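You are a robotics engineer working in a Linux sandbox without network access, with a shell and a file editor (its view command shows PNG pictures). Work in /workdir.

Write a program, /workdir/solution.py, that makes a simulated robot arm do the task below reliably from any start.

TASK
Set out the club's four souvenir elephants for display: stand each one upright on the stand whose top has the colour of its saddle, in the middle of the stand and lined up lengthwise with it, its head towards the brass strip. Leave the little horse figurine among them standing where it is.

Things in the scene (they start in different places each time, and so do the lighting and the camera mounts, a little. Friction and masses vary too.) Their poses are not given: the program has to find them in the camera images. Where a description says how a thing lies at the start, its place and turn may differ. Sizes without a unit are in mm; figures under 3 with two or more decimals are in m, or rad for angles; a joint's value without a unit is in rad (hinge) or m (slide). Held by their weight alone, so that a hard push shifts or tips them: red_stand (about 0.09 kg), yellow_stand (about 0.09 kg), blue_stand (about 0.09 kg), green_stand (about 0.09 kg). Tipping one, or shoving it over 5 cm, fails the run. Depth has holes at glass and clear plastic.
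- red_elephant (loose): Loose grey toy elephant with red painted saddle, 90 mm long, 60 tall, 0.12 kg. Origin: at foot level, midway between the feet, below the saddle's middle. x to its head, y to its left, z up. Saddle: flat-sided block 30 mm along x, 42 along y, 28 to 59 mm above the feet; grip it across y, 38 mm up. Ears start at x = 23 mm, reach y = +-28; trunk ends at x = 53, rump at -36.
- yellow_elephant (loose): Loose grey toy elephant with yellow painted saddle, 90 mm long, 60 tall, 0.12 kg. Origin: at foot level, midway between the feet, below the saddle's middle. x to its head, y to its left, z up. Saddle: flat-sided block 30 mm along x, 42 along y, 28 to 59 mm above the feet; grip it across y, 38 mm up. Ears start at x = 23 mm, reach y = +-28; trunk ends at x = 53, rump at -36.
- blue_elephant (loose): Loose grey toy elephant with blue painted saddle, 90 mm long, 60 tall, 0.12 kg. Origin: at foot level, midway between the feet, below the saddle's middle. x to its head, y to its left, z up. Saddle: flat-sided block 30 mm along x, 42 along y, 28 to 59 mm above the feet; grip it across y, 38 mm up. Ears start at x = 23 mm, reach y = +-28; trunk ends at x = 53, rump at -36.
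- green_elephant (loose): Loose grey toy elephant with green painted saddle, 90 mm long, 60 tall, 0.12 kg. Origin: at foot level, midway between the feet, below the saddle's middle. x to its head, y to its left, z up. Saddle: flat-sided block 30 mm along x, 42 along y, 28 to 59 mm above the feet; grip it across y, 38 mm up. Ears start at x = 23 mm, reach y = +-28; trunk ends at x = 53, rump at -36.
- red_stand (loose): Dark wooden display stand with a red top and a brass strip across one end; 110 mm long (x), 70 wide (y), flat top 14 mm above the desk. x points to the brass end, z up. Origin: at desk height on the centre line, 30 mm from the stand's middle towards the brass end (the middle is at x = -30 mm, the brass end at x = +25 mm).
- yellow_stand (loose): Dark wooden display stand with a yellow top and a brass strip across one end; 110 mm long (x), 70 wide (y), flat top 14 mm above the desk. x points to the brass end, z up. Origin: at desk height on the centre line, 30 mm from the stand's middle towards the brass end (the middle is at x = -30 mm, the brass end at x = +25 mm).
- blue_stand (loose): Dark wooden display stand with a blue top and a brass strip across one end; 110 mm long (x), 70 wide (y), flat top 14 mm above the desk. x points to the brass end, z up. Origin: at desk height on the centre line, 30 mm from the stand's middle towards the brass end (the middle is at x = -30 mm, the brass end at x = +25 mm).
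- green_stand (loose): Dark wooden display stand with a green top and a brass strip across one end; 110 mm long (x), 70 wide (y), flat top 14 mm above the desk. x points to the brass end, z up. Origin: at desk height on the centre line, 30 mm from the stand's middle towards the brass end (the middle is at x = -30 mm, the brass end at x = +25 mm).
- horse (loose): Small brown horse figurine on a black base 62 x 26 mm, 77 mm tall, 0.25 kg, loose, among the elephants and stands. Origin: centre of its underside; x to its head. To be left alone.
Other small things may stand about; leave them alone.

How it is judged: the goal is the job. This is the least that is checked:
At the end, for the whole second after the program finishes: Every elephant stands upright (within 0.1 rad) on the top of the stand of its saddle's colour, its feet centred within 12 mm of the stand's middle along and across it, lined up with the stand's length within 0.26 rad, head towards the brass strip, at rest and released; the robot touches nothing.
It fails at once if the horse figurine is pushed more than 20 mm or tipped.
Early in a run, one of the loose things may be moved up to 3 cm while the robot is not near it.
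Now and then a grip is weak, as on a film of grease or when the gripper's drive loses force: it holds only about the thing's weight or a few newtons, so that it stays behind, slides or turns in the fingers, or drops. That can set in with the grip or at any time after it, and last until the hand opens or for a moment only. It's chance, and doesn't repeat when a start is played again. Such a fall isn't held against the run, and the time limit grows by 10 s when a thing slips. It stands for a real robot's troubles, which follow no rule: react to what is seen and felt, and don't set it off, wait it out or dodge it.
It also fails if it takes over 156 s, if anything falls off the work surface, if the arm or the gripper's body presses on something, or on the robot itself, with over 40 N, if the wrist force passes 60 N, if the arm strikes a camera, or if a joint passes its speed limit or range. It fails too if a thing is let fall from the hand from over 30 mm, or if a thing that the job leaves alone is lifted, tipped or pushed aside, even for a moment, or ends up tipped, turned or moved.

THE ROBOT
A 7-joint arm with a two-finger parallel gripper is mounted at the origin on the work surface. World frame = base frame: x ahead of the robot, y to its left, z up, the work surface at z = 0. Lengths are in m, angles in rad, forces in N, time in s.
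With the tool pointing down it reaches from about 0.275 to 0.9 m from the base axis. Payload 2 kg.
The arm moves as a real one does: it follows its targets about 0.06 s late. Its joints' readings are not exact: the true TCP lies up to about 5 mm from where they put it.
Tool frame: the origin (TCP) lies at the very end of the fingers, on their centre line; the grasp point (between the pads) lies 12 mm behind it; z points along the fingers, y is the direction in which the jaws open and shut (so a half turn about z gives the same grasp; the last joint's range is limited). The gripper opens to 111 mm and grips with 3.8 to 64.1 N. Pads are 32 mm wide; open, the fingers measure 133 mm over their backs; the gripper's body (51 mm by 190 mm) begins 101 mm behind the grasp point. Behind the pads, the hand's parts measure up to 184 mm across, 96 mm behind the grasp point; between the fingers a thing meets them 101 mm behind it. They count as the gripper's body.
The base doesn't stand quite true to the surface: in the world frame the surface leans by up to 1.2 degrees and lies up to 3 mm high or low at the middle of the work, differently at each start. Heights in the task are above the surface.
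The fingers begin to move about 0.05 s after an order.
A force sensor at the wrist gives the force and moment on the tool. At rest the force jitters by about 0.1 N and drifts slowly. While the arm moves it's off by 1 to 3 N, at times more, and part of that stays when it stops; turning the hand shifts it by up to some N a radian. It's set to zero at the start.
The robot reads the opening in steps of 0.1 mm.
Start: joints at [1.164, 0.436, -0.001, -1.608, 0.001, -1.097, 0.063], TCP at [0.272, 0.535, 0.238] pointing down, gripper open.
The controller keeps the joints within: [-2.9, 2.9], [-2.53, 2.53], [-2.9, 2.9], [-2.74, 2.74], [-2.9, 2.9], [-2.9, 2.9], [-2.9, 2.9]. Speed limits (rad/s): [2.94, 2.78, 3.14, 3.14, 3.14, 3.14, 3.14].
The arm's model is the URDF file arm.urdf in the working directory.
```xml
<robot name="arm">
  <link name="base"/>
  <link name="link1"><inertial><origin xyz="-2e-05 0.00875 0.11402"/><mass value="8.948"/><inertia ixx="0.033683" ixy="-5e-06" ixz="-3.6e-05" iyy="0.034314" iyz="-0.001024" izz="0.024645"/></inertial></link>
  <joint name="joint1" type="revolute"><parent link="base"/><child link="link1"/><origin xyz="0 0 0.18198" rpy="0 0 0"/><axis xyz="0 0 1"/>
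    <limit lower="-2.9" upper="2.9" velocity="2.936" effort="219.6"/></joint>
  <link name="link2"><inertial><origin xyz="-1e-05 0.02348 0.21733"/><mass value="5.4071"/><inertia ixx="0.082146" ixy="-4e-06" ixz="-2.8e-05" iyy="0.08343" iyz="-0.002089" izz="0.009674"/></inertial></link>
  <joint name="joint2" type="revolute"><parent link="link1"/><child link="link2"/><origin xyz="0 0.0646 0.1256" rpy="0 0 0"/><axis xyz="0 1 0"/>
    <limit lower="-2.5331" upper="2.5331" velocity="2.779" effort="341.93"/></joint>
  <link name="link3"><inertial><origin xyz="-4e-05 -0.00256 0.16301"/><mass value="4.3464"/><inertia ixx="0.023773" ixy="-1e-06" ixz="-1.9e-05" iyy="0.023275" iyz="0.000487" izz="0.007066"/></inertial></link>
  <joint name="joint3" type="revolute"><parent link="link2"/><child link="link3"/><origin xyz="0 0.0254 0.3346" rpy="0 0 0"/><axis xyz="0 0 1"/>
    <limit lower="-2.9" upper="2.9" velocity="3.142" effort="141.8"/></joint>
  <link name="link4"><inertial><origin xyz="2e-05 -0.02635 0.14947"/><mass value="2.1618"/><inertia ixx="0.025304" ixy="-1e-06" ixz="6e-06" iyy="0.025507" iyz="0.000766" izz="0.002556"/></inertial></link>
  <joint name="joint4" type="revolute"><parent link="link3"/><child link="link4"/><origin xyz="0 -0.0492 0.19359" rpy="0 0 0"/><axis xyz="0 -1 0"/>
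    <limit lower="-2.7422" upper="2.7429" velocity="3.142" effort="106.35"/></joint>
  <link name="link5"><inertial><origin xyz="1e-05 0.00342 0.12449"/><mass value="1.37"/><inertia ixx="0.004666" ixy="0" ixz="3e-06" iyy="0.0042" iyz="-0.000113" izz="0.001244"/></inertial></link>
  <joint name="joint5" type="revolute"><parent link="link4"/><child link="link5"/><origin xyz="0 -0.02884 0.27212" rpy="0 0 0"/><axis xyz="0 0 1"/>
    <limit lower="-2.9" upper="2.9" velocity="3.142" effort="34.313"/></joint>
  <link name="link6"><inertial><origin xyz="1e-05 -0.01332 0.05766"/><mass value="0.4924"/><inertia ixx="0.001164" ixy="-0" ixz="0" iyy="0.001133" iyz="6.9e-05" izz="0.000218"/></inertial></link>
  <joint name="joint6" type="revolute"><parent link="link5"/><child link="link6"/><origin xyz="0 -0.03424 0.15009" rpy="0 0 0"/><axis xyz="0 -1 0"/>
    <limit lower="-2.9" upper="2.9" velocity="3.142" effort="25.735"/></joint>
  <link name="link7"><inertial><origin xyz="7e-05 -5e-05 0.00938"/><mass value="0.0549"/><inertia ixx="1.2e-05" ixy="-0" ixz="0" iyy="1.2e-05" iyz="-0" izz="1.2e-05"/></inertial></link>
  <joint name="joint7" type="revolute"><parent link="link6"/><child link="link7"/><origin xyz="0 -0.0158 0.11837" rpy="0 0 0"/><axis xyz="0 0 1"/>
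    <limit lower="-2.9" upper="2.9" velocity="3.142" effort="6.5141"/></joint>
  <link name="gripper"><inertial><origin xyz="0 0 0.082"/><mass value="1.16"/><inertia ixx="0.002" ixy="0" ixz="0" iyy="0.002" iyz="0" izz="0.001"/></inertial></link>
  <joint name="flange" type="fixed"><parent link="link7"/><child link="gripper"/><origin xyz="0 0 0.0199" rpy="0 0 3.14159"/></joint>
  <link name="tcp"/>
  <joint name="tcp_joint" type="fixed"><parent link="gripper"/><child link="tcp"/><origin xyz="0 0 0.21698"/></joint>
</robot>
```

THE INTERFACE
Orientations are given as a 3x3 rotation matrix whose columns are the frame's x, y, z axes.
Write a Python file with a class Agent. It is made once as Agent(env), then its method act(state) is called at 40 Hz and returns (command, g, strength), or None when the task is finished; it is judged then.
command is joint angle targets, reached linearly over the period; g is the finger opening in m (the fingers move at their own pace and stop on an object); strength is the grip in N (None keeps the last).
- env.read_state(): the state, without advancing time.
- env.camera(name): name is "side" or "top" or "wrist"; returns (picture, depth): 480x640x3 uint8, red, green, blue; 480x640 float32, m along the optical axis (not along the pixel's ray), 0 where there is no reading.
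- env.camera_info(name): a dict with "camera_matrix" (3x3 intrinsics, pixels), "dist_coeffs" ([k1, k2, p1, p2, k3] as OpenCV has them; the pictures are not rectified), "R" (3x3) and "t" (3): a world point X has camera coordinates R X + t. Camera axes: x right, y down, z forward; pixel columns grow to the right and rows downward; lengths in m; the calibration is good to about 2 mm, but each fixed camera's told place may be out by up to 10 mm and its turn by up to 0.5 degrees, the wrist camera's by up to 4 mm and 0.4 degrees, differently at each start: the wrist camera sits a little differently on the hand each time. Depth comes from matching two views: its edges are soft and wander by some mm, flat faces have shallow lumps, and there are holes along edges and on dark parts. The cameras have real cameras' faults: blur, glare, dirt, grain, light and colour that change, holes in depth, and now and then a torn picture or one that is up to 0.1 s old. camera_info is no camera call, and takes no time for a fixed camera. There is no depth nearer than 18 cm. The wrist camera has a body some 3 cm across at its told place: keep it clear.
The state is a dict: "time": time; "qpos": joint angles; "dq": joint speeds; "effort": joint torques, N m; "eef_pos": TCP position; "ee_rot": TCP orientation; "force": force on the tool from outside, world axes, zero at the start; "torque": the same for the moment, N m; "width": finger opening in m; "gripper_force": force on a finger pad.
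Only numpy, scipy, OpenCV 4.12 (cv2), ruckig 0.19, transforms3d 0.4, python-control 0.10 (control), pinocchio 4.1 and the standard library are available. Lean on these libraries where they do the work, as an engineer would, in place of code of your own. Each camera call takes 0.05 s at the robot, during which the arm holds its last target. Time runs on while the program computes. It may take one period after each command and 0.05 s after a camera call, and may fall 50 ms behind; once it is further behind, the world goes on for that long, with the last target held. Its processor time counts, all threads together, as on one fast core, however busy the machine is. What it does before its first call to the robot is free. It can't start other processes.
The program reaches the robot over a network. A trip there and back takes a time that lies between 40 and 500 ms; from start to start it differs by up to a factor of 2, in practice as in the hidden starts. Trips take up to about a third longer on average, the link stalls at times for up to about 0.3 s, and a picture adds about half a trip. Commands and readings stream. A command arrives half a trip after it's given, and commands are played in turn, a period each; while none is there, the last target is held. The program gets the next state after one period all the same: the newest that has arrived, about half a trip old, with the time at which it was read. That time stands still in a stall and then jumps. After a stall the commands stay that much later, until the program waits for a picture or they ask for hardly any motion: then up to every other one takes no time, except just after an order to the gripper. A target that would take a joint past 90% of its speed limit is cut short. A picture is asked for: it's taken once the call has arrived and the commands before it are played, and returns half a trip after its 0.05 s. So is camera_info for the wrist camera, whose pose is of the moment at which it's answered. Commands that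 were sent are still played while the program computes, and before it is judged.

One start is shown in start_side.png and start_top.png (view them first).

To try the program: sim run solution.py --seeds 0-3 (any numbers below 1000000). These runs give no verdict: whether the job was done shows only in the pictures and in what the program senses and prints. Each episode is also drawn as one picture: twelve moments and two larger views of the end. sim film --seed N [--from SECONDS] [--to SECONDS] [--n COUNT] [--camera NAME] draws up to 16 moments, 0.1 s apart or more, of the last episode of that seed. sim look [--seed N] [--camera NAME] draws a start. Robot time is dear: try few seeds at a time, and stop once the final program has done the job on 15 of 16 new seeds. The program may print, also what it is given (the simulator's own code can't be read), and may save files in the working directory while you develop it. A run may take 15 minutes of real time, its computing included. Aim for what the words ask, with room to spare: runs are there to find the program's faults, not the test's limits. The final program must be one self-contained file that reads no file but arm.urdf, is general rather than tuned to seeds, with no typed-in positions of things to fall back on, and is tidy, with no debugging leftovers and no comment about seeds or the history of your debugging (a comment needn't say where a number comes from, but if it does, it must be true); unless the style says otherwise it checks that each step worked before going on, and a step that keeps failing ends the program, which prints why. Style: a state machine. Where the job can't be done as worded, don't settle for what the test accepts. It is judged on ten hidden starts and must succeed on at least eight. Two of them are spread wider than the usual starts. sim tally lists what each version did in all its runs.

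View /workdir/start_side.png

View /workdir/start_top.png

```bash
cd /workdir; ls -la; cat arm.urdf | head -50; sim --help; nproc; python -V
```

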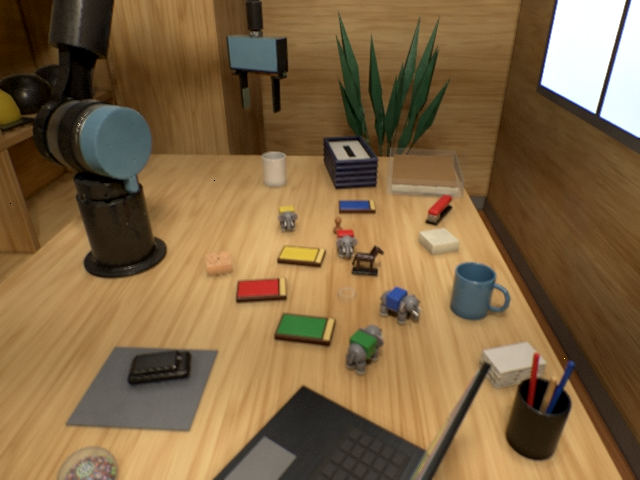

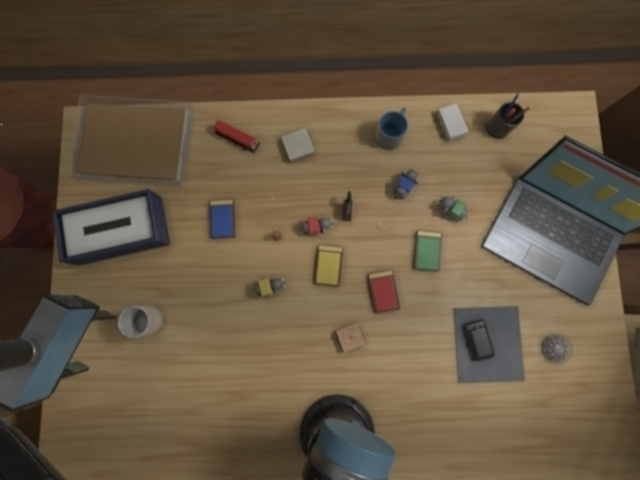

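```text
total 712
drwxr-xr-x  3 agent agent   4096 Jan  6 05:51 .
drwxr-xr-x 23 root  root    4096 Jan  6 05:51 ..
-rw-r--r--  1 agent agent   3482 Jan  1  1970 arm.urdf
drwxr-xr-x  2 agent agent   4096 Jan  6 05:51 pics
-rw-r--r--  1 agent agent 413288 Jan  1  1970 start_side.png
-rw-r--r--  1 agent agent 298698 Jan  1  1970 start_top.png
<robot name="arm">
  <link name="base"/>
  <link name="link1"><inertial><origin xyz="-2e-05 0.00875 0.11402"/><mass value="8.948"/><inertia ixx="0.033683" ixy="-5e-06" ixz="-3.6e-05" iyy="0.034314" iyz="-0.001024" izz="0.024645"/></inertial></link>
  <joint name="joint1" type="revolute"><parent link="base"/><child link="link1"/><origin xyz="0 0 0.18198" rpy="0 0 0"/><axis xyz="0 0 1"/>
    <limit lower="-2.9" upper="2.9" velocity="2.936" effort="219.6"/></joint>
  <link name="link2"><inertial><origin xyz="-1e-05 0.02348 0.21733"/><mass value="5.4071"/><inertia ixx="0.082146" ixy="-4e-06" ixz="-2.8e-05" iyy="0.08343" iyz="-0.002089" izz="0.009674"/></inertial></link>
  <joint name="joint2" type="revolute"><parent link="link1"/><child link="link2"/><origin xyz="0 0.0646 0.1256" rpy="0 0 0"/><axis xyz="0 1 0"/>
    <limit lower="-2.5331" upper="2.5331" velocity="2.779" effort="341.93"/></joint>
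  <link name="link3"><inertial><origin xyz="-4e-05 -0.00256 0.16301"/><mass value="4.3464"/><inertia ixx="0.023773" ixy="-1e-06" ixz="-1.9e-05" iyy="0.023275" iyz="0.000487" izz="0.007066"/></inertial></link>
  <joint name="joint3" type="revolute"><parent link="link2"/><child link="link3"/><origin xyz="0 0.0254 0.3346" rpy="0 0 0"/><axis xyz="0 0 1"/>
    <limit lower="-2.9" upper="2.9" velocity="3.142" effort="141.8"/></joint>
  <link name="link4"><inertial><origin xyz="2e-05 -0.02635 0.14947"/><mass value="2.1618"/><inertia ixx="0.025304" ixy="-1e-06" ixz="6e-06" iyy="0.025507" iyz="0.000766" izz="0.002556"/></inertial></link>
  <joint name="joint4" type="revolute"><parent link="link3"/><child link="link4"/><origin xyz="0 -0.0492 0.19359" rpy="0 0 0"/><axis xyz="0 -1 0"/>
    <limit lower="-2.7422" upper="2.7429" velocity="3.142" effort="106.35"/></joint>
  <link name="link5"><inertial><origin xyz="1e-05 0.00342 0.12449"/><mass value="1.37"/><inertia ixx="0.004666" ixy="0" ixz="3e-06" iyy="0.0042" iyz="-0.000113" izz="0.001244"/></inertial></link>
  <joint name="joint5" type="revolute"><parent link="link4"/><child link="link5"/><origin xyz="0 -0.02884 0.27212" rpy="0 0 0"/><axis xyz="0 0 1"/>
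    <limit lower="-2.9" upper="2.9" velocity="3.142" effort="34.313"/></joint>
  <link name="link6"><inertial><origin xyz="1e-05 -0.01332 0.05766"/><mass value="0.4924"/><inertia ixx="0.001164" ixy="-0" ixz="0" iyy="0.001133" iyz="6.9e-05" izz="0.000218"/></inertial></link>
  <joint name="joint6" type="revolute"><parent link="link5"/><child link="link6"/><origin xyz="0 -0.03424 0.15009" rpy="0 0 0"/><axis xyz="0 -1 0"/>
    <limit lower="-2.9" upper="2.9" velocity="3.142" effort="25.735"/></joint>
  <link name="link7"><inertial><origin xyz="7e-05 -5e-05 0.00938"/><mass value="0.0549"/><inertia ixx="1.2e-05" ixy="-0" ixz="0" iyy="1.2e-05" iyz="-0" izz="1.2e-05"/></inertial></link>
  <joint name="joint7" type="revolute"><parent link="link6"/><child link="link7"/><origin xyz="0 -0.0158 0.11837" rpy="0 0 0"/><axis xyz="0 0 1"/>
    <limit lower="-2.9" upper="2.9" velocity="3.142" effort="6.5141"/></joint>
  <link name="gripper"><inertial><origin xyz="0 0 0.082"/><mass value="1.16"/><inertia ixx="0.002" ixy="0" ixz="0" iyy="0.002" iyz="0" izz="0.001"/></inertial></link>
  <joint name="flange" type="fixed"><parent link="link7"/><child link="gripper"/><origin xyz="0 0 0.0199" rpy="0 0 3.14159"/></joint>
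  <link name="tcp"/>
  <joint name="tcp_joint" type="fixed"><parent link="gripper"/><child link="tcp"/><origin xyz="0 0 0.21698"/></joint>
</robot>usage: sim [-h] {run,look,film,tally} ...

positional arguments:
  {run,look,film,tally}

options:
  -h, --help            show this help message and exit
4
Python 3.13.15
```

```bash
cd /workdir; for c in run look film tally; do sim $c --help; done; for s in 1 2 3 4 5 6; do sim look --seed $s --camera top; done; sim look --seed 1 --camera wrist; ls pics
```

```text
usage: sim run [-h] [--seeds SEEDS] [--film] program

positional arguments:
  program

options:
  -h, --help     show this help message and exit
  --seeds SEEDS
  --film
usage: sim look [-h] [--seed SEED] [--camera CAMERA]

options:
  -h, --help       show this help message and exit
  --seed SEED
  --camera CAMERA
usage: sim film [-h] [--seed SEED] [--from START] [--to STOP] [--n N]
                [--camera CAMERA]

options:
  -h, --help       show this help message and exit
  --seed SEED
  --from START
  --to STOP
  --n N
  --camera CAMERA
usage: sim tally [-h] [program]

positional arguments:
  program

options:
  -h, --help  show this help message and exit
picture: /workdir/pics/look_1.png
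picture: /workdir/pics/look_2.png
picture: /workdir/pics/look_3.png
picture: /workdir/pics/look_4.png
picture: /workdir/pics/look_5.png
picture: /workdir/pics/look_6.png
picture: /workdir/pics/look_7.png
look_1.png
look_2.png
look_3.png
look_4.png
look_5.png
look_6.png
look_7.png
```

```bash
cd /workdir; python -c "
import cv2,numpy as np
im=[cv2.imread(f'pics/look_{i}.png') for i in range(1,8)]
print([i.shape for i in im])
cv2.imwrite('m.png',np.vstack([np.hstack(im[0:2]),np.hstack(im[2:4]),np.hstack(im[4:6])]))"
```

View /workdir/m.png

View /workdir/pics/look_7.png

```text
[(480, 640, 3), (480, 640, 3), (480, 640, 3), (480, 640, 3), (480, 640, 3), (480, 640, 3), (480, 640, 3)]
```

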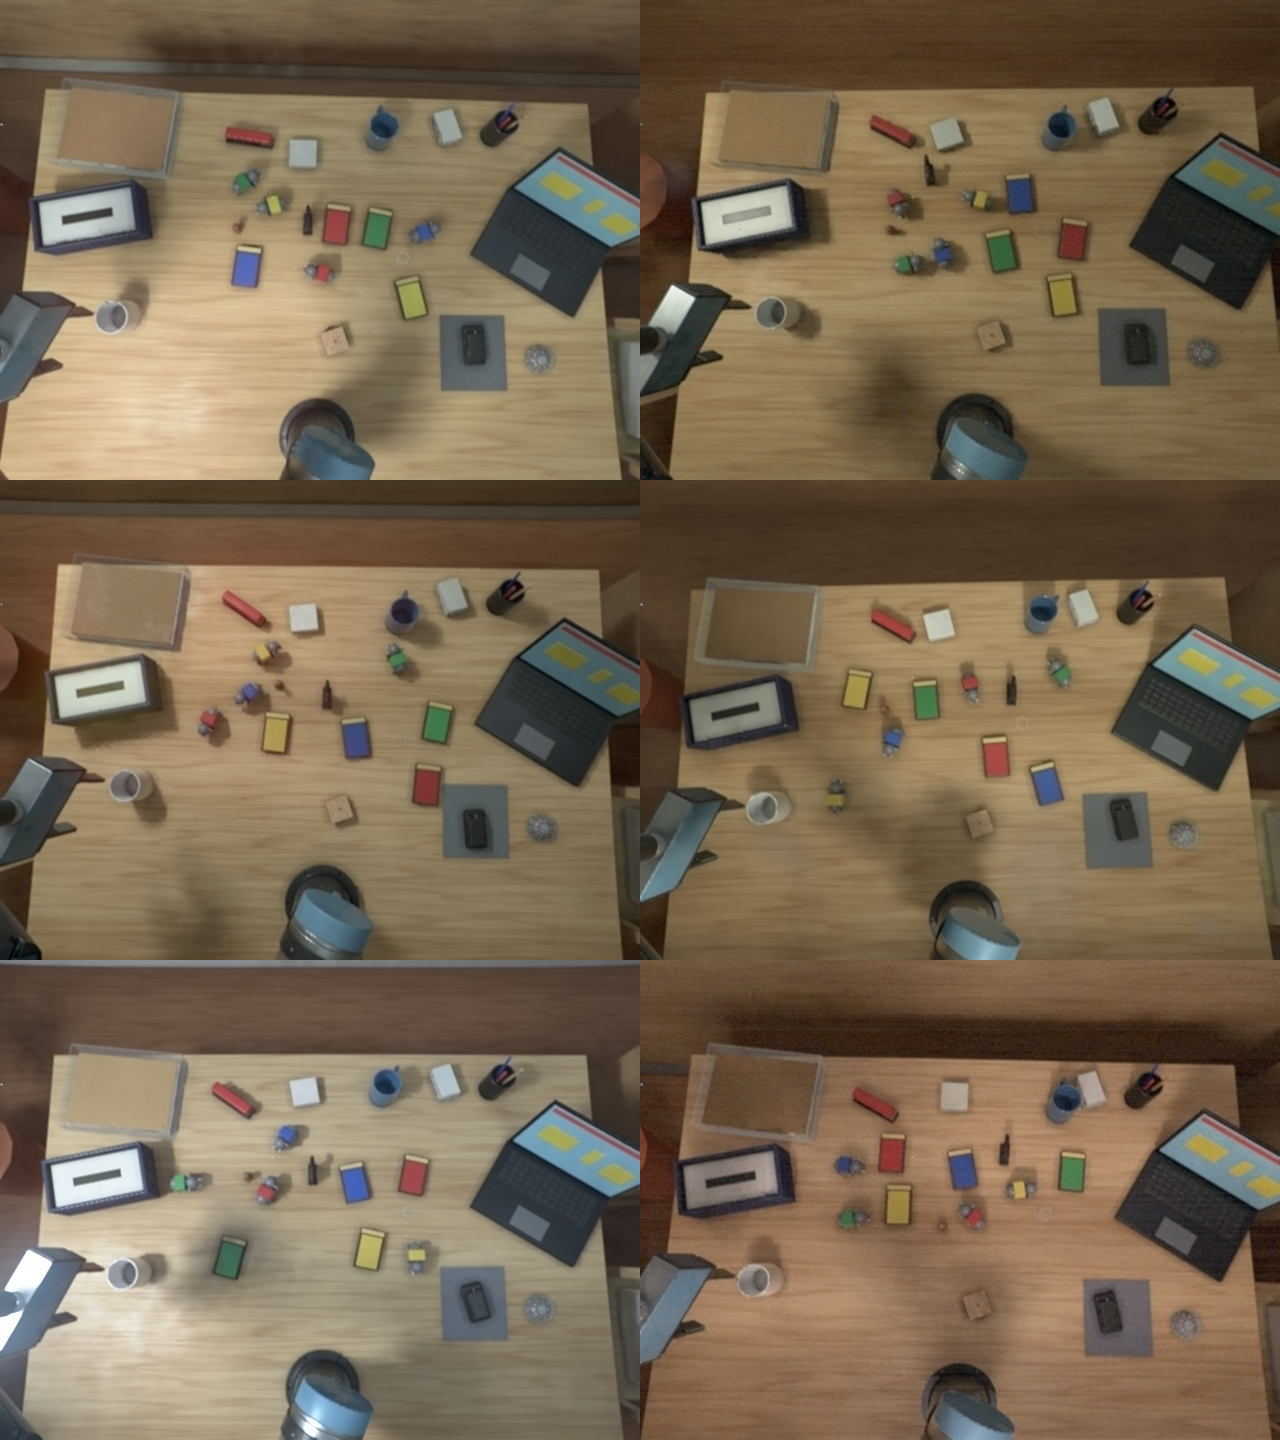

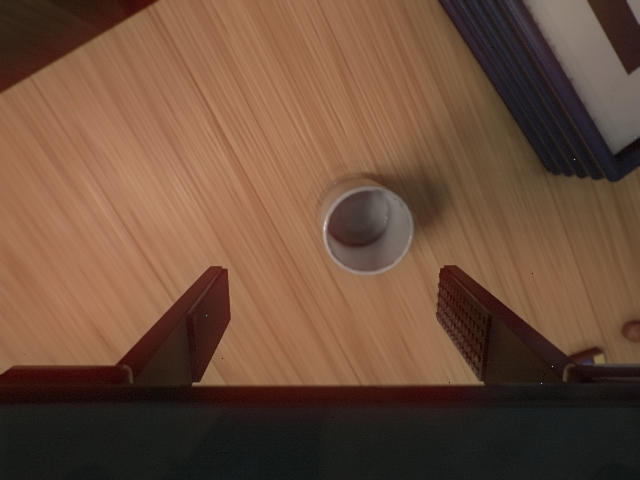

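```bash
cd /workdir; mkdir -p data; cat > probe.py <<'EOF'
import numpy as np, pinocchio as pin, pickle, time, os
DT=0.025
def down(yaw):
    c,s=np.cos(yaw),np.sin(yaw)
    return np.array([[c,s,0],[s,-c,0],[0,0,-1.]])
class Agent:
    def __init__(s,env):
        s.env=env; s.m=pin.buildModelFromUrdf('arm.urdf'); s.d=s.m.createData(); s.f=s.m.getFrameId('tcp')
        s.gen=None; s.rec=[]; s.log=[]; s.g=0.111
    def fk(s,q):
        pin.framesForwardKinematics(s.m,s.d,q); return s.d.oMf[s.f].copy()
    def ik(s,p,R,q):
        q=q.copy()
        for i in range(100):
            T=s.fk(q); e=np.r_[p-T.translation,pin.log3(R@T.rotation.T)]
            J=pin.computeFrameJacobian(s.m,s.d,q,s.f,pin.LOCAL_WORLD_ALIGNED)
            J=np.vstack([J,np.eye(7)[2]]); e=np.r_[e,-q[2]]
            dq=np.linalg.solve(J.T@J+1e-5*np.eye(7),J.T@e); q+=dq*min(1,.3/max(abs(dq).max(),1e-9))
            if abs(e).max()<1e-6:break
        return q
    def go(s,p,yaw,T=None):
        q1=s.ik(np.array(p),down(yaw),s.q); q0=s.q.copy()
        T=T or max(0.8,abs(q1-q0).max()*1.3)
        n=int(T/DT)
        for i in range(1,n+1):
            u=i/n; s.q=q0+(q1-q0)*(10*u**3-15*u**4+6*u**5); yield
        for i in range(10): yield
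    def shot(s,name):
        t0=s.env.read_state()['time']
        im,d=s.env.camera(name); t1=s.env.read_state()['time']; ci=s.env.camera_info(name); st=s.env.read_state()
        s.rec.append(dict(name=name,im=im,d=d,ci=ci,st=st,q=s.q.copy()))
        print(name,round(t0,3),round(t1,3),round(st['time'],3),np.round(s.q,3),np.round(st['qpos']-s.q,4),st['force'].round(2))
        if name=='wrist':
            R=np.array(ci['R']);t=np.array(ci['t']); T=s.fk(st['qpos'])
            print('  cam in tool',(T.rotation.T@(-R.T@t-T.translation)).round(4),pin.log3(T.rotation.T@R.T).round(4),'fk diff',(T.translation-st['eef_pos']).round(4))
    def run(s):
        print(s.st)
        for n in ['top','side','wrist','top']:
            s.shot(n); print(s.rec[-1]['ci']); yield
        for p,y in [((.5,.25,.2),np.pi),((.5,0,.2),np.pi),((.5,-.2,.2),np.pi),((.5,-.2,.13),np.pi),((.55,0,.13),np.pi),((.55,0,.13),np.pi/2),((.55,0,.13),0.5),((.55,.2,.13),np.pi/2)]:
            yield from s.go(p,y); s.shot('wrist')
        s.g=0.06
        for i in range(40): yield
        s.shot('wrist')
        s.g=0.0
        for i in range(40): yield
        s.shot('wrist');s.shot('top')
        k=len(os.listdir('data'))
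        pickle.dump((s.rec,s.log),open(f'data/probe_{os.getpid()}_{int(time.time())}.pkl','wb'))
    def act(s,st):
        s.st=st
        if s.gen is None: s.q=np.array(st['qpos']); s.gen=s.run()
        try: next(s.gen)
        except StopIteration: return None
        s.log.append((st,s.q.copy(),s.g))
        return s.q,s.g,20
EOF
time sim run probe.py --seeds 1-2; ls data pics
```

```text
seed 1: ran (20.58 s)
  peaks (forces smoothed over 0.04 s; joint_speed as a share of its limit): {'wrist_N': 4.05, 'joint_speed': 0.46}
  printed:
    {'time': 0.0, 'qpos': array([ 1.16442293e+00,  4.36314712e-01, -1.12230002e-03, -1.60902935e+00,
            7.48265689e-04, -1.09710683e+00,  6.29854980e-02]), 'dq': array([-1.06640817e-03, -9.46806557e-06,  1.22680660e-03,  1.06848968e-03,
            6.55805325e-04,  8.43231816e-04,  6.66150412e-04]), 'effort': array([-6.66618199e-01, -4.44060390e+01, -2.28281077e+00,  1.39686368e+01,
           -7.56088069e-01,  1.64846263e-02,  6.97820016e-03]), 'eef_pos': array([0.2718542 , 0.53437842, 0.23814129]), 'ee_rot': array([[ 4.53525985e-01,  8.91242905e-01, -5.15814286e-04],
           [ 8.91242631e-01, -4.53526258e-01, -7.11760757e-04],
           [-8.68287047e-04, -1.36913683e-04, -9.99999614e-01]]), 'force': array([0., 0., 0.]), 'torque': array([ 0.00352843, -0.0080729 ,  0.00238845]), 'gripper_force': 0.0, 'width': 0.11115599999999999}
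    top 0.0 0.15 0.15 [ 1.164e+00  4.360e-01 -1.000e-03 -1.609e+00  1.000e-03 -1.097e+00
      6.300e-02] [ 0.     -0.      0.      0.     -0.     -0.0001 -0.    ] [ 0.04 -0.01 -0.01]
    {'camera_matrix': array([[425.72,   0.  , 319.5 ],
           [  0.  , 425.72, 239.5 ],
           [  0.  ,   0.  ,   1.  ]]), 'dist_coeffs': array([-0.05,  0.06,  0.  ,  0.  ,  0.  ]), 'R': array([[ 0.01477912, -0.9995914 ,  0.0244666 ],
           [-0.991781  , -0.01776501, -0.12670771],
           [ 0.12709059, -0.02239288, -0.99163831]]), 't': array([0.00322297, 0.51051762, 1.10728799])}
    side 0.167 0.342 0.342 [ 1.164e+00  4.360e-01 -1.000e-03 -1.609e+00  1.000e-03 -1.097e+00
      6.300e-02] [-0. -0.  0. -0.  0.  0. -0.] [ 0.08 -0.07  0.03]
    {'camera_matrix': array([[463.70666667,   0.        , 321.42      ],
           [  0.        , 463.87333333, 239.59333333],
           [  0.        ,   0.        ,   1.        ]]), 'dist_coeffs': array([ 8.700e-03, -5.664e-02, -3.500e-04,  8.000e-05,  3.764e-02]), 'R': array([[ 0.99694985,  0.07388515, -0.02513918],
           [ 0.01517563, -0.49948631, -0.86618885],
           [-0.07655517,  0.86316535, -0.49908405]]), 't': array([-0.49734885,  0.0390977 ,  1.19909487])}
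    wrist 0.392 0.575 0.675 [ 1.164e+00  4.360e-01 -1.000e-03 -1.609e+00  1.000e-03 -1.097e+00
      6.300e-02] [ 0.  0. -0.  0.  0. -0.  0.] [-0.07  0.01 -0.03]
      cam in tool [ 0.0758 -0.0125 -0.1974] [-0.1907 -0.1902  1.562 ] fk diff [-0.  0. -0.]
    {'camera_matrix': array([[390.76,   0.  , 317.52],
           [  0.  , 390.24, 240.43],
           [  0.  ,   0.  ,   1.  ]]), 'dist_coeffs': array([-0.05217,  0.05894,  0.00016,  0.00083, -0.01939]), 'R': array([[ 8.91417491e-01, -4.53182992e-01,  1.80146674e-04],
           [-4.39853984e-01, -8.65103304e-01,  2.41090741e-01],
           [-1.09102378e-01, -2.14991742e-01, -9.70502562e-01]]), 't': array([0.01217539, 0.55061668, 0.58551206])}
    top 0.7 0.917 0.917 [ 1.164e+00  4.360e-01 -1.000e-03 -1.609e+00  1.000e-03 -1.097e+00
      6.300e-02] [-0.     -0.     -0.      0.     -0.     -0.0001  0.    ] [ 0.02 -0.05  0.02]
    {'camera_matrix': array([[425.72,   0.  , 319.5 ],
           [  0.  , 425.72, 239.5 ],
           [  0.  ,   0.  ,   1.  ]]), 'dist_coeffs': array([-0.05,  0.06,  0.  ,  0.  ,  0.  ]), 'R': array([[ 0.01477912, -0.9995914 ,  0.0244666 ],
           [-0.991781  , -0.01776501, -0.12670771],
           [ 0.12709059, -0.02239288, -0.99163831]]), 't': array([0.00322297, 0.51051762, 1.10728799])}
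    wrist 4.633 4.842 4.942 [ 0.532  0.406  0.    -1.762 -0.    -0.973 -2.61 ] [ 0.0001 -0.      0.     -0.      0.0001  0.     -0.0002] [-0.1   0.99 -0.2 ]
      cam in tool [ 0.0758 -0.0125 -0.1974] [-0.1908 -0.1903  1.562 ] fk diff [0. 0. 0.]
    wrist 5.992 6.2 6.308 [ 0.076  0.312  0.    -1.908 -0.    -0.922 -3.065] [ 3.600e-03 -1.000e-04 -1.000e-04 -3.000e-04 -4.000e-04  1.000e-04
      1.681e-01] [-0.13  0.94 -0.1 ]
      cam in tool [ 0.0758 -0.0125 -0.1974] [-0.1907 -0.1902  1.5619] fk diff [ 0.  0. -0.]
    wrist 7.358 7.558 7.667 [-0.31   0.373  0.    -1.814 -0.    -0.954 -3.451] [ 1.270e-02 -2.000e-03  8.000e-04 -2.800e-03  5.000e-04  1.100e-03
      5.541e-01] [ 0.18  0.66 -0.01]
      cam in tool [ 0.0758 -0.0126 -0.1974] [-0.1908 -0.1902  1.5622] fk diff [ 0.  0. -0.]
    wrist 8.717 8.933 9.042 [-0.31   0.462  0.    -1.883 -0.    -0.797 -3.451] [ 0.00e+00 -3.70e-03 -2.00e-04  2.60e-03  1.00e-04 -5.60e-03  5.54e-01] [0.01 0.79 0.08]
      cam in tool [ 0.0758 -0.0125 -0.1974] [-0.1907 -0.1902  1.562 ] fk diff [-0.  0.  0.]
    wrist 10.083 10.292 10.383 [ 0.069  0.478  0.    -1.854  0.    -0.809 -3.072] [-0.0054  0.0004 -0.0004 -0.0003 -0.0005  0.0002  0.1751] [ 0.28  0.66 -0.04]
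      cam in tool [ 0.0758 -0.0125 -0.1974] [-0.1908 -0.1902  1.562 ] fk diff [0. 0. 0.]
    wrist 12.667 12.875 12.975 [ 0.069  0.478 -0.    -1.854  0.    -0.809 -1.502] [-0.     -0.0001  0.     -0.0001 -0.0001 -0.     -0.002 ] [0.22 0.36 0.17]
      cam in tool [ 0.0758 -0.0125 -0.1974] [-0.1908 -0.1901  1.562 ] fk diff [ 0. -0.  0.]
    wrist 14.592 14.792 14.9 [ 0.069  0.478 -0.    -1.854  0.    -0.809 -0.431] [-0.     -0.0001  0.      0.      0.0002  0.      0.    ] [-0.33  0.14 -0.2 ]
      cam in tool [ 0.0758 -0.0125 -0.1974] [-0.1908 -0.1903  1.562 ] fk diff [0. 0. 0.]
    wrist 16.067 16.283 16.375 [ 0.414  0.529  0.    -1.762  0.    -0.851 -1.157] [-0.0025 -0.0007  0.0002  0.0007  0.0002 -0.0001  0.    ] [0.13 0.31 0.2 ]
      cam in tool [ 0.0758 -0.0125 -0.1973] [-0.1907 -0.1903  1.562 ] fk diff [ 0. -0. -0.]
    wrist 17.383 17.633 17.733 [ 0.414  0.529  0.    -1.762  0.    -0.851 -1.157] [-0.0025 -0.0001 -0.      0.0001 -0.0002 -0.0001 -0.    ] [0.05 0.34 0.13]
      cam in tool [ 0.0758 -0.0125 -0.1974] [-0.1907 -0.1903  1.562 ] fk diff [0. 0. 0.]
    wrist 18.717 18.942 19.042 [ 0.414  0.529  0.    -1.762  0.    -0.851 -1.157] [-0.0024  0.     -0.0001  0.     -0.0002 -0.0001 -0.0001] [0.07 0.29 0.09]
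      cam in tool [ 0.0758 -0.0125 -0.1974] [-0.1907 -0.1902  1.5621] fk diff [ 0. -0. -0.]
    top 19.042 19.233 19.233 [ 0.414  0.529  0.    -1.762  0.    -0.851 -1.157] [-0.0025 -0.     -0.0001  0.     -0.0001 -0.0001 -0.0001] [0.07 0.29 0.07]
seed 2: ran (20.27 s)
  peaks (forces smoothed over 0.04 s; joint_speed as a share of its limit): {'wrist_N': 6.27, 'joint_speed': 0.46}
  printed:
    {'time': 0.0, 'qpos': array([ 1.16445131e+00,  4.36319420e-01, -1.10171583e-03, -1.60822323e+00,
            6.97713426e-04, -1.09704977e+00,  6.30085550e-02]), 'dq': array([ 0.00073762,  0.00045018,  0.0004958 , -0.00063178,  0.00091095,
            0.00071366, -0.00034533]), 'effort': array([ 1.65656538e-02, -4.54113132e+01, -2.18683616e+00,  1.50917225e+01,
           -7.18414248e-01, -4.95235295e-02, -1.26467973e-03]), 'eef_pos': array([0.27202711, 0.53481173, 0.23844227]), 'ee_rot': array([[ 4.53483874e-01,  8.91264470e-01, -1.42349424e-04],
           [ 8.91264481e-01, -4.53483870e-01,  6.20356520e-05],
           [-9.26299517e-06, -1.55003153e-04, -9.99999988e-01]]), 'force': array([0., 0., 0.]), 'torque': array([ 0.00088862,  0.00463601, -0.00252494]), 'gripper_force': 0.0, 'width': 0.11115599999999999}
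    top 0.0 0.225 0.225 [ 1.164e+00  4.360e-01 -1.000e-03 -1.608e+00  1.000e-03 -1.097e+00
      6.300e-02] [-0.     -0.0001 -0.     -0.      0.0001 -0.     -0.    ] [-0.07 -0.02 -0.06]
    {'camera_matrix': array([[425.72,   0.  , 319.5 ],
           [  0.  , 425.72, 239.5 ],
           [  0.  ,   0.  ,   1.  ]]), 'dist_coeffs': array([-0.05,  0.06,  0.  ,  0.  ,  0.  ]), 'R': array([[ 0.00185724, -0.99895917, -0.04557546],
           [-0.98980146,  0.00465547, -0.14237767],
           [ 0.14244166,  0.04537508, -0.9887626 ]]), 't': array([0.04151666, 0.50586931, 1.10291362])}
    side 0.25 0.425 0.425 [ 1.164e+00  4.360e-01 -1.000e-03 -1.608e+00  1.000e-03 -1.097e+00
      6.300e-02] [-0.0001  0.     -0.      0.      0.     -0.     -0.    ] [-0.04 -0.05 -0.02]
    {'camera_matrix': array([[463.70666667,   0.        , 321.42      ],
           [  0.        , 463.87333333, 239.59333333],
           [  0.        ,   0.        ,   1.        ]]), 'dist_coeffs': array([ 8.700e-03, -5.664e-02, -3.500e-04,  8.000e-05,  3.764e-02]), 'R': array([[ 0.9975959 ,  0.06255012,  0.02983113],
           [ 0.05629424, -0.48040856, -0.8752363 ],
           [-0.04041501,  0.87481146, -0.48277482]]), 't': array([-0.51670714,  0.03819694,  1.17207305])}
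    wrist 0.442 0.617 0.692 [ 1.164e+00  4.360e-01 -1.000e-03 -1.608e+00  1.000e-03 -1.097e+00
      6.300e-02] [-0.     -0.      0.      0.      0.0001  0.     -0.0001] [ 0.06  0.03 -0.06]
      cam in tool [ 0.0758 -0.0124 -0.1974] [-0.1908 -0.1902  1.5621] fk diff [-0.  0.  0.]
    {'camera_matrix': array([[390.76,   0.  , 317.52],
           [  0.  , 390.24, 240.43],
           [  0.  ,   0.  ,   1.  ]]), 'dist_coeffs': array([-0.05217,  0.05894,  0.00016,  0.00083, -0.01939]), 'R': array([[ 8.91411742e-01, -4.53194315e-01,  1.40060606e-04],
           [-4.39946335e-01, -8.65279332e-01,  2.40289201e-01],
           [-1.08776508e-01, -2.14258234e-01, -9.70701334e-01]]), 't': array([0.01220254, 0.55128019, 0.58548345])}
    top 0.717 0.867 0.867 [ 1.164e+00  4.360e-01 -1.000e-03 -1.608e+00  1.000e-03 -1.097e+00
      6.300e-02] [-0.     -0.     -0.      0.0001  0.     -0.0001 -0.    ] [ 0.02 -0.1   0.02]
    {'camera_matrix': array([[425.72,   0.  , 319.5 ],
           [  0.  , 425.72, 239.5 ],
           [  0.  ,   0.  ,   1.  ]]), 'dist_coeffs': array([-0.05,  0.06,  0.  ,  0.  ,  0.  ]), 'R': array([[ 0.00185724, -0.99895917, -0.04557546],
           [-0.98980146,  0.00465547, -0.14237767],
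           [ 0.14244166,  0.04537508, -0.9887626 ]]), 't': array([0.04151666, 0.50586931, 1.10291362])}
    wrist 4.6 4.942 5.017 [ 0.532  0.406  0.    -1.762 -0.    -0.973 -2.61 ] [ 0.0002 -0.      0.      0.      0.     -0.     -0.0001] [0.3 0.4 0.2]
      cam in tool [ 0.0758 -0.0125 -0.1974] [-0.1907 -0.1902  1.5621] fk diff [-0.  0. -0.]
    wrist 6.058 6.242 6.333 [ 0.076  0.312  0.    -1.908 -0.    -0.922 -3.065] [ 3.800e-03 -1.000e-04 -0.000e+00 -3.000e-04 -4.000e-04  1.000e-04
      1.682e-01] [ 0.24  0.01 -0.12]
      cam in tool [ 0.0758 -0.0125 -0.1974] [-0.1908 -0.1902  1.5619] fk diff [-0.  0.  0.]
    wrist 7.375 7.567 7.65 [-0.31   0.373  0.    -1.814 -0.    -0.954 -3.451] [ 1.250e-02 -2.000e-03  7.000e-04 -2.900e-03  5.000e-04  1.200e-03
      5.541e-01] [-0.27 -0.15 -0.07]
      cam in tool [ 0.0758 -0.0124 -0.1974] [-0.1908 -0.1902  1.5619] fk diff [ 0.  0. -0.]
    wrist 8.708 8.892 8.967 [-0.31   0.462  0.    -1.883 -0.    -0.797 -3.451] [ 1.000e-04 -3.700e-03 -1.000e-04  2.600e-03 -1.000e-04 -5.700e-03
      5.541e-01] [ 0.16  0.04 -0.11]
      cam in tool [ 0.0758 -0.0125 -0.1974] [-0.1907 -0.1901  1.562 ] fk diff [0. 0. 0.]
    wrist 10.008 10.283 10.367 [ 0.069  0.478  0.    -1.854  0.    -0.809 -3.072] [-2.40e-03  1.00e-04 -4.00e-04 -2.00e-04 -5.00e-04  2.00e-04  1.75e-01] [-0.07  0.01 -0.12]
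      cam in tool [ 0.0758 -0.0125 -0.1974] [-0.1908 -0.1902  1.562 ] fk diff [ 0. -0.  0.]
    wrist 12.633 12.842 12.908 [ 0.069  0.478 -0.    -1.854  0.    -0.809 -1.502] [-0.0001  0.0001 -0.      0.     -0.      0.     -0.0022] [-0.05 -0.19 -0.04]
      cam in tool [ 0.0758 -0.0125 -0.1974] [-0.1907 -0.1902  1.562 ] fk diff [0. 0. 0.]
    wrist 14.533 14.717 14.8 [ 0.069  0.478 -0.    -1.854  0.    -0.809 -0.431] [ 0.      0.0001  0.0001  0.      0.0002  0.     -0.    ] [-0.04 -0.12 -0.03]
      cam in tool [ 0.0758 -0.0124 -0.1974] [-0.1908 -0.1902  1.5621] fk diff [0. 0. 0.]
    wrist 15.975 16.15 16.25 [ 0.414  0.529  0.    -1.762  0.    -0.851 -1.157] [-0.0029 -0.0002  0.0003  0.0006  0.0001 -0.0001  0.    ] [-0.03  0.02  0.13]
      cam in tool [ 0.0758 -0.0125 -0.1974] [-0.1907 -0.1902  1.5619] fk diff [-0.  0.  0.]
    wrist 17.192 17.45 17.517 [ 0.414  0.529  0.    -1.762  0.    -0.851 -1.157] [-0.0029 -0.0002  0.     -0.      0.0002 -0.0001  0.    ] [ 0.08 -0.04  0.1 ]
      cam in tool [ 0.0758 -0.0125 -0.1974] [-0.1908 -0.1902  1.562 ] fk diff [0. 0. 0.]
    wrist 18.508 18.7 18.783 [ 0.414  0.529  0.    -1.762  0.    -0.851 -1.157] [-0.0028 -0.0002 -0.      0.      0.0001 -0.0001 -0.0001] [0.1  0.02 0.06]
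      cam in tool [ 0.0758 -0.0125 -0.1974] [-0.1907 -0.1902  1.562 ] fk diff [0. 0. 0.]
    top 18.783 18.933 18.933 [ 0.414  0.529  0.    -1.762  0.    -0.851 -1.157] [-0.0028 -0.0002 -0.      0.      0.0002 -0.0001 -0.0001] [ 0.08 -0.05  0.09]
seed 1 drawn, picture: /workdir/pics/film_2_1.png
seed 2 drawn, picture: /workdir/pics/film_2_2.png
2 run
data:
probe_1397_1799214919.pkl
probe_1398_1799214918.pkl

pics:
film_2_1.png
film_2_2.png
look_1.png
look_2.png
look_3.png
look_4.png
look_5.png
look_6.png
look_7.png

real	1m12.911s
user	0m0.064s
sys	0m0.028s
```

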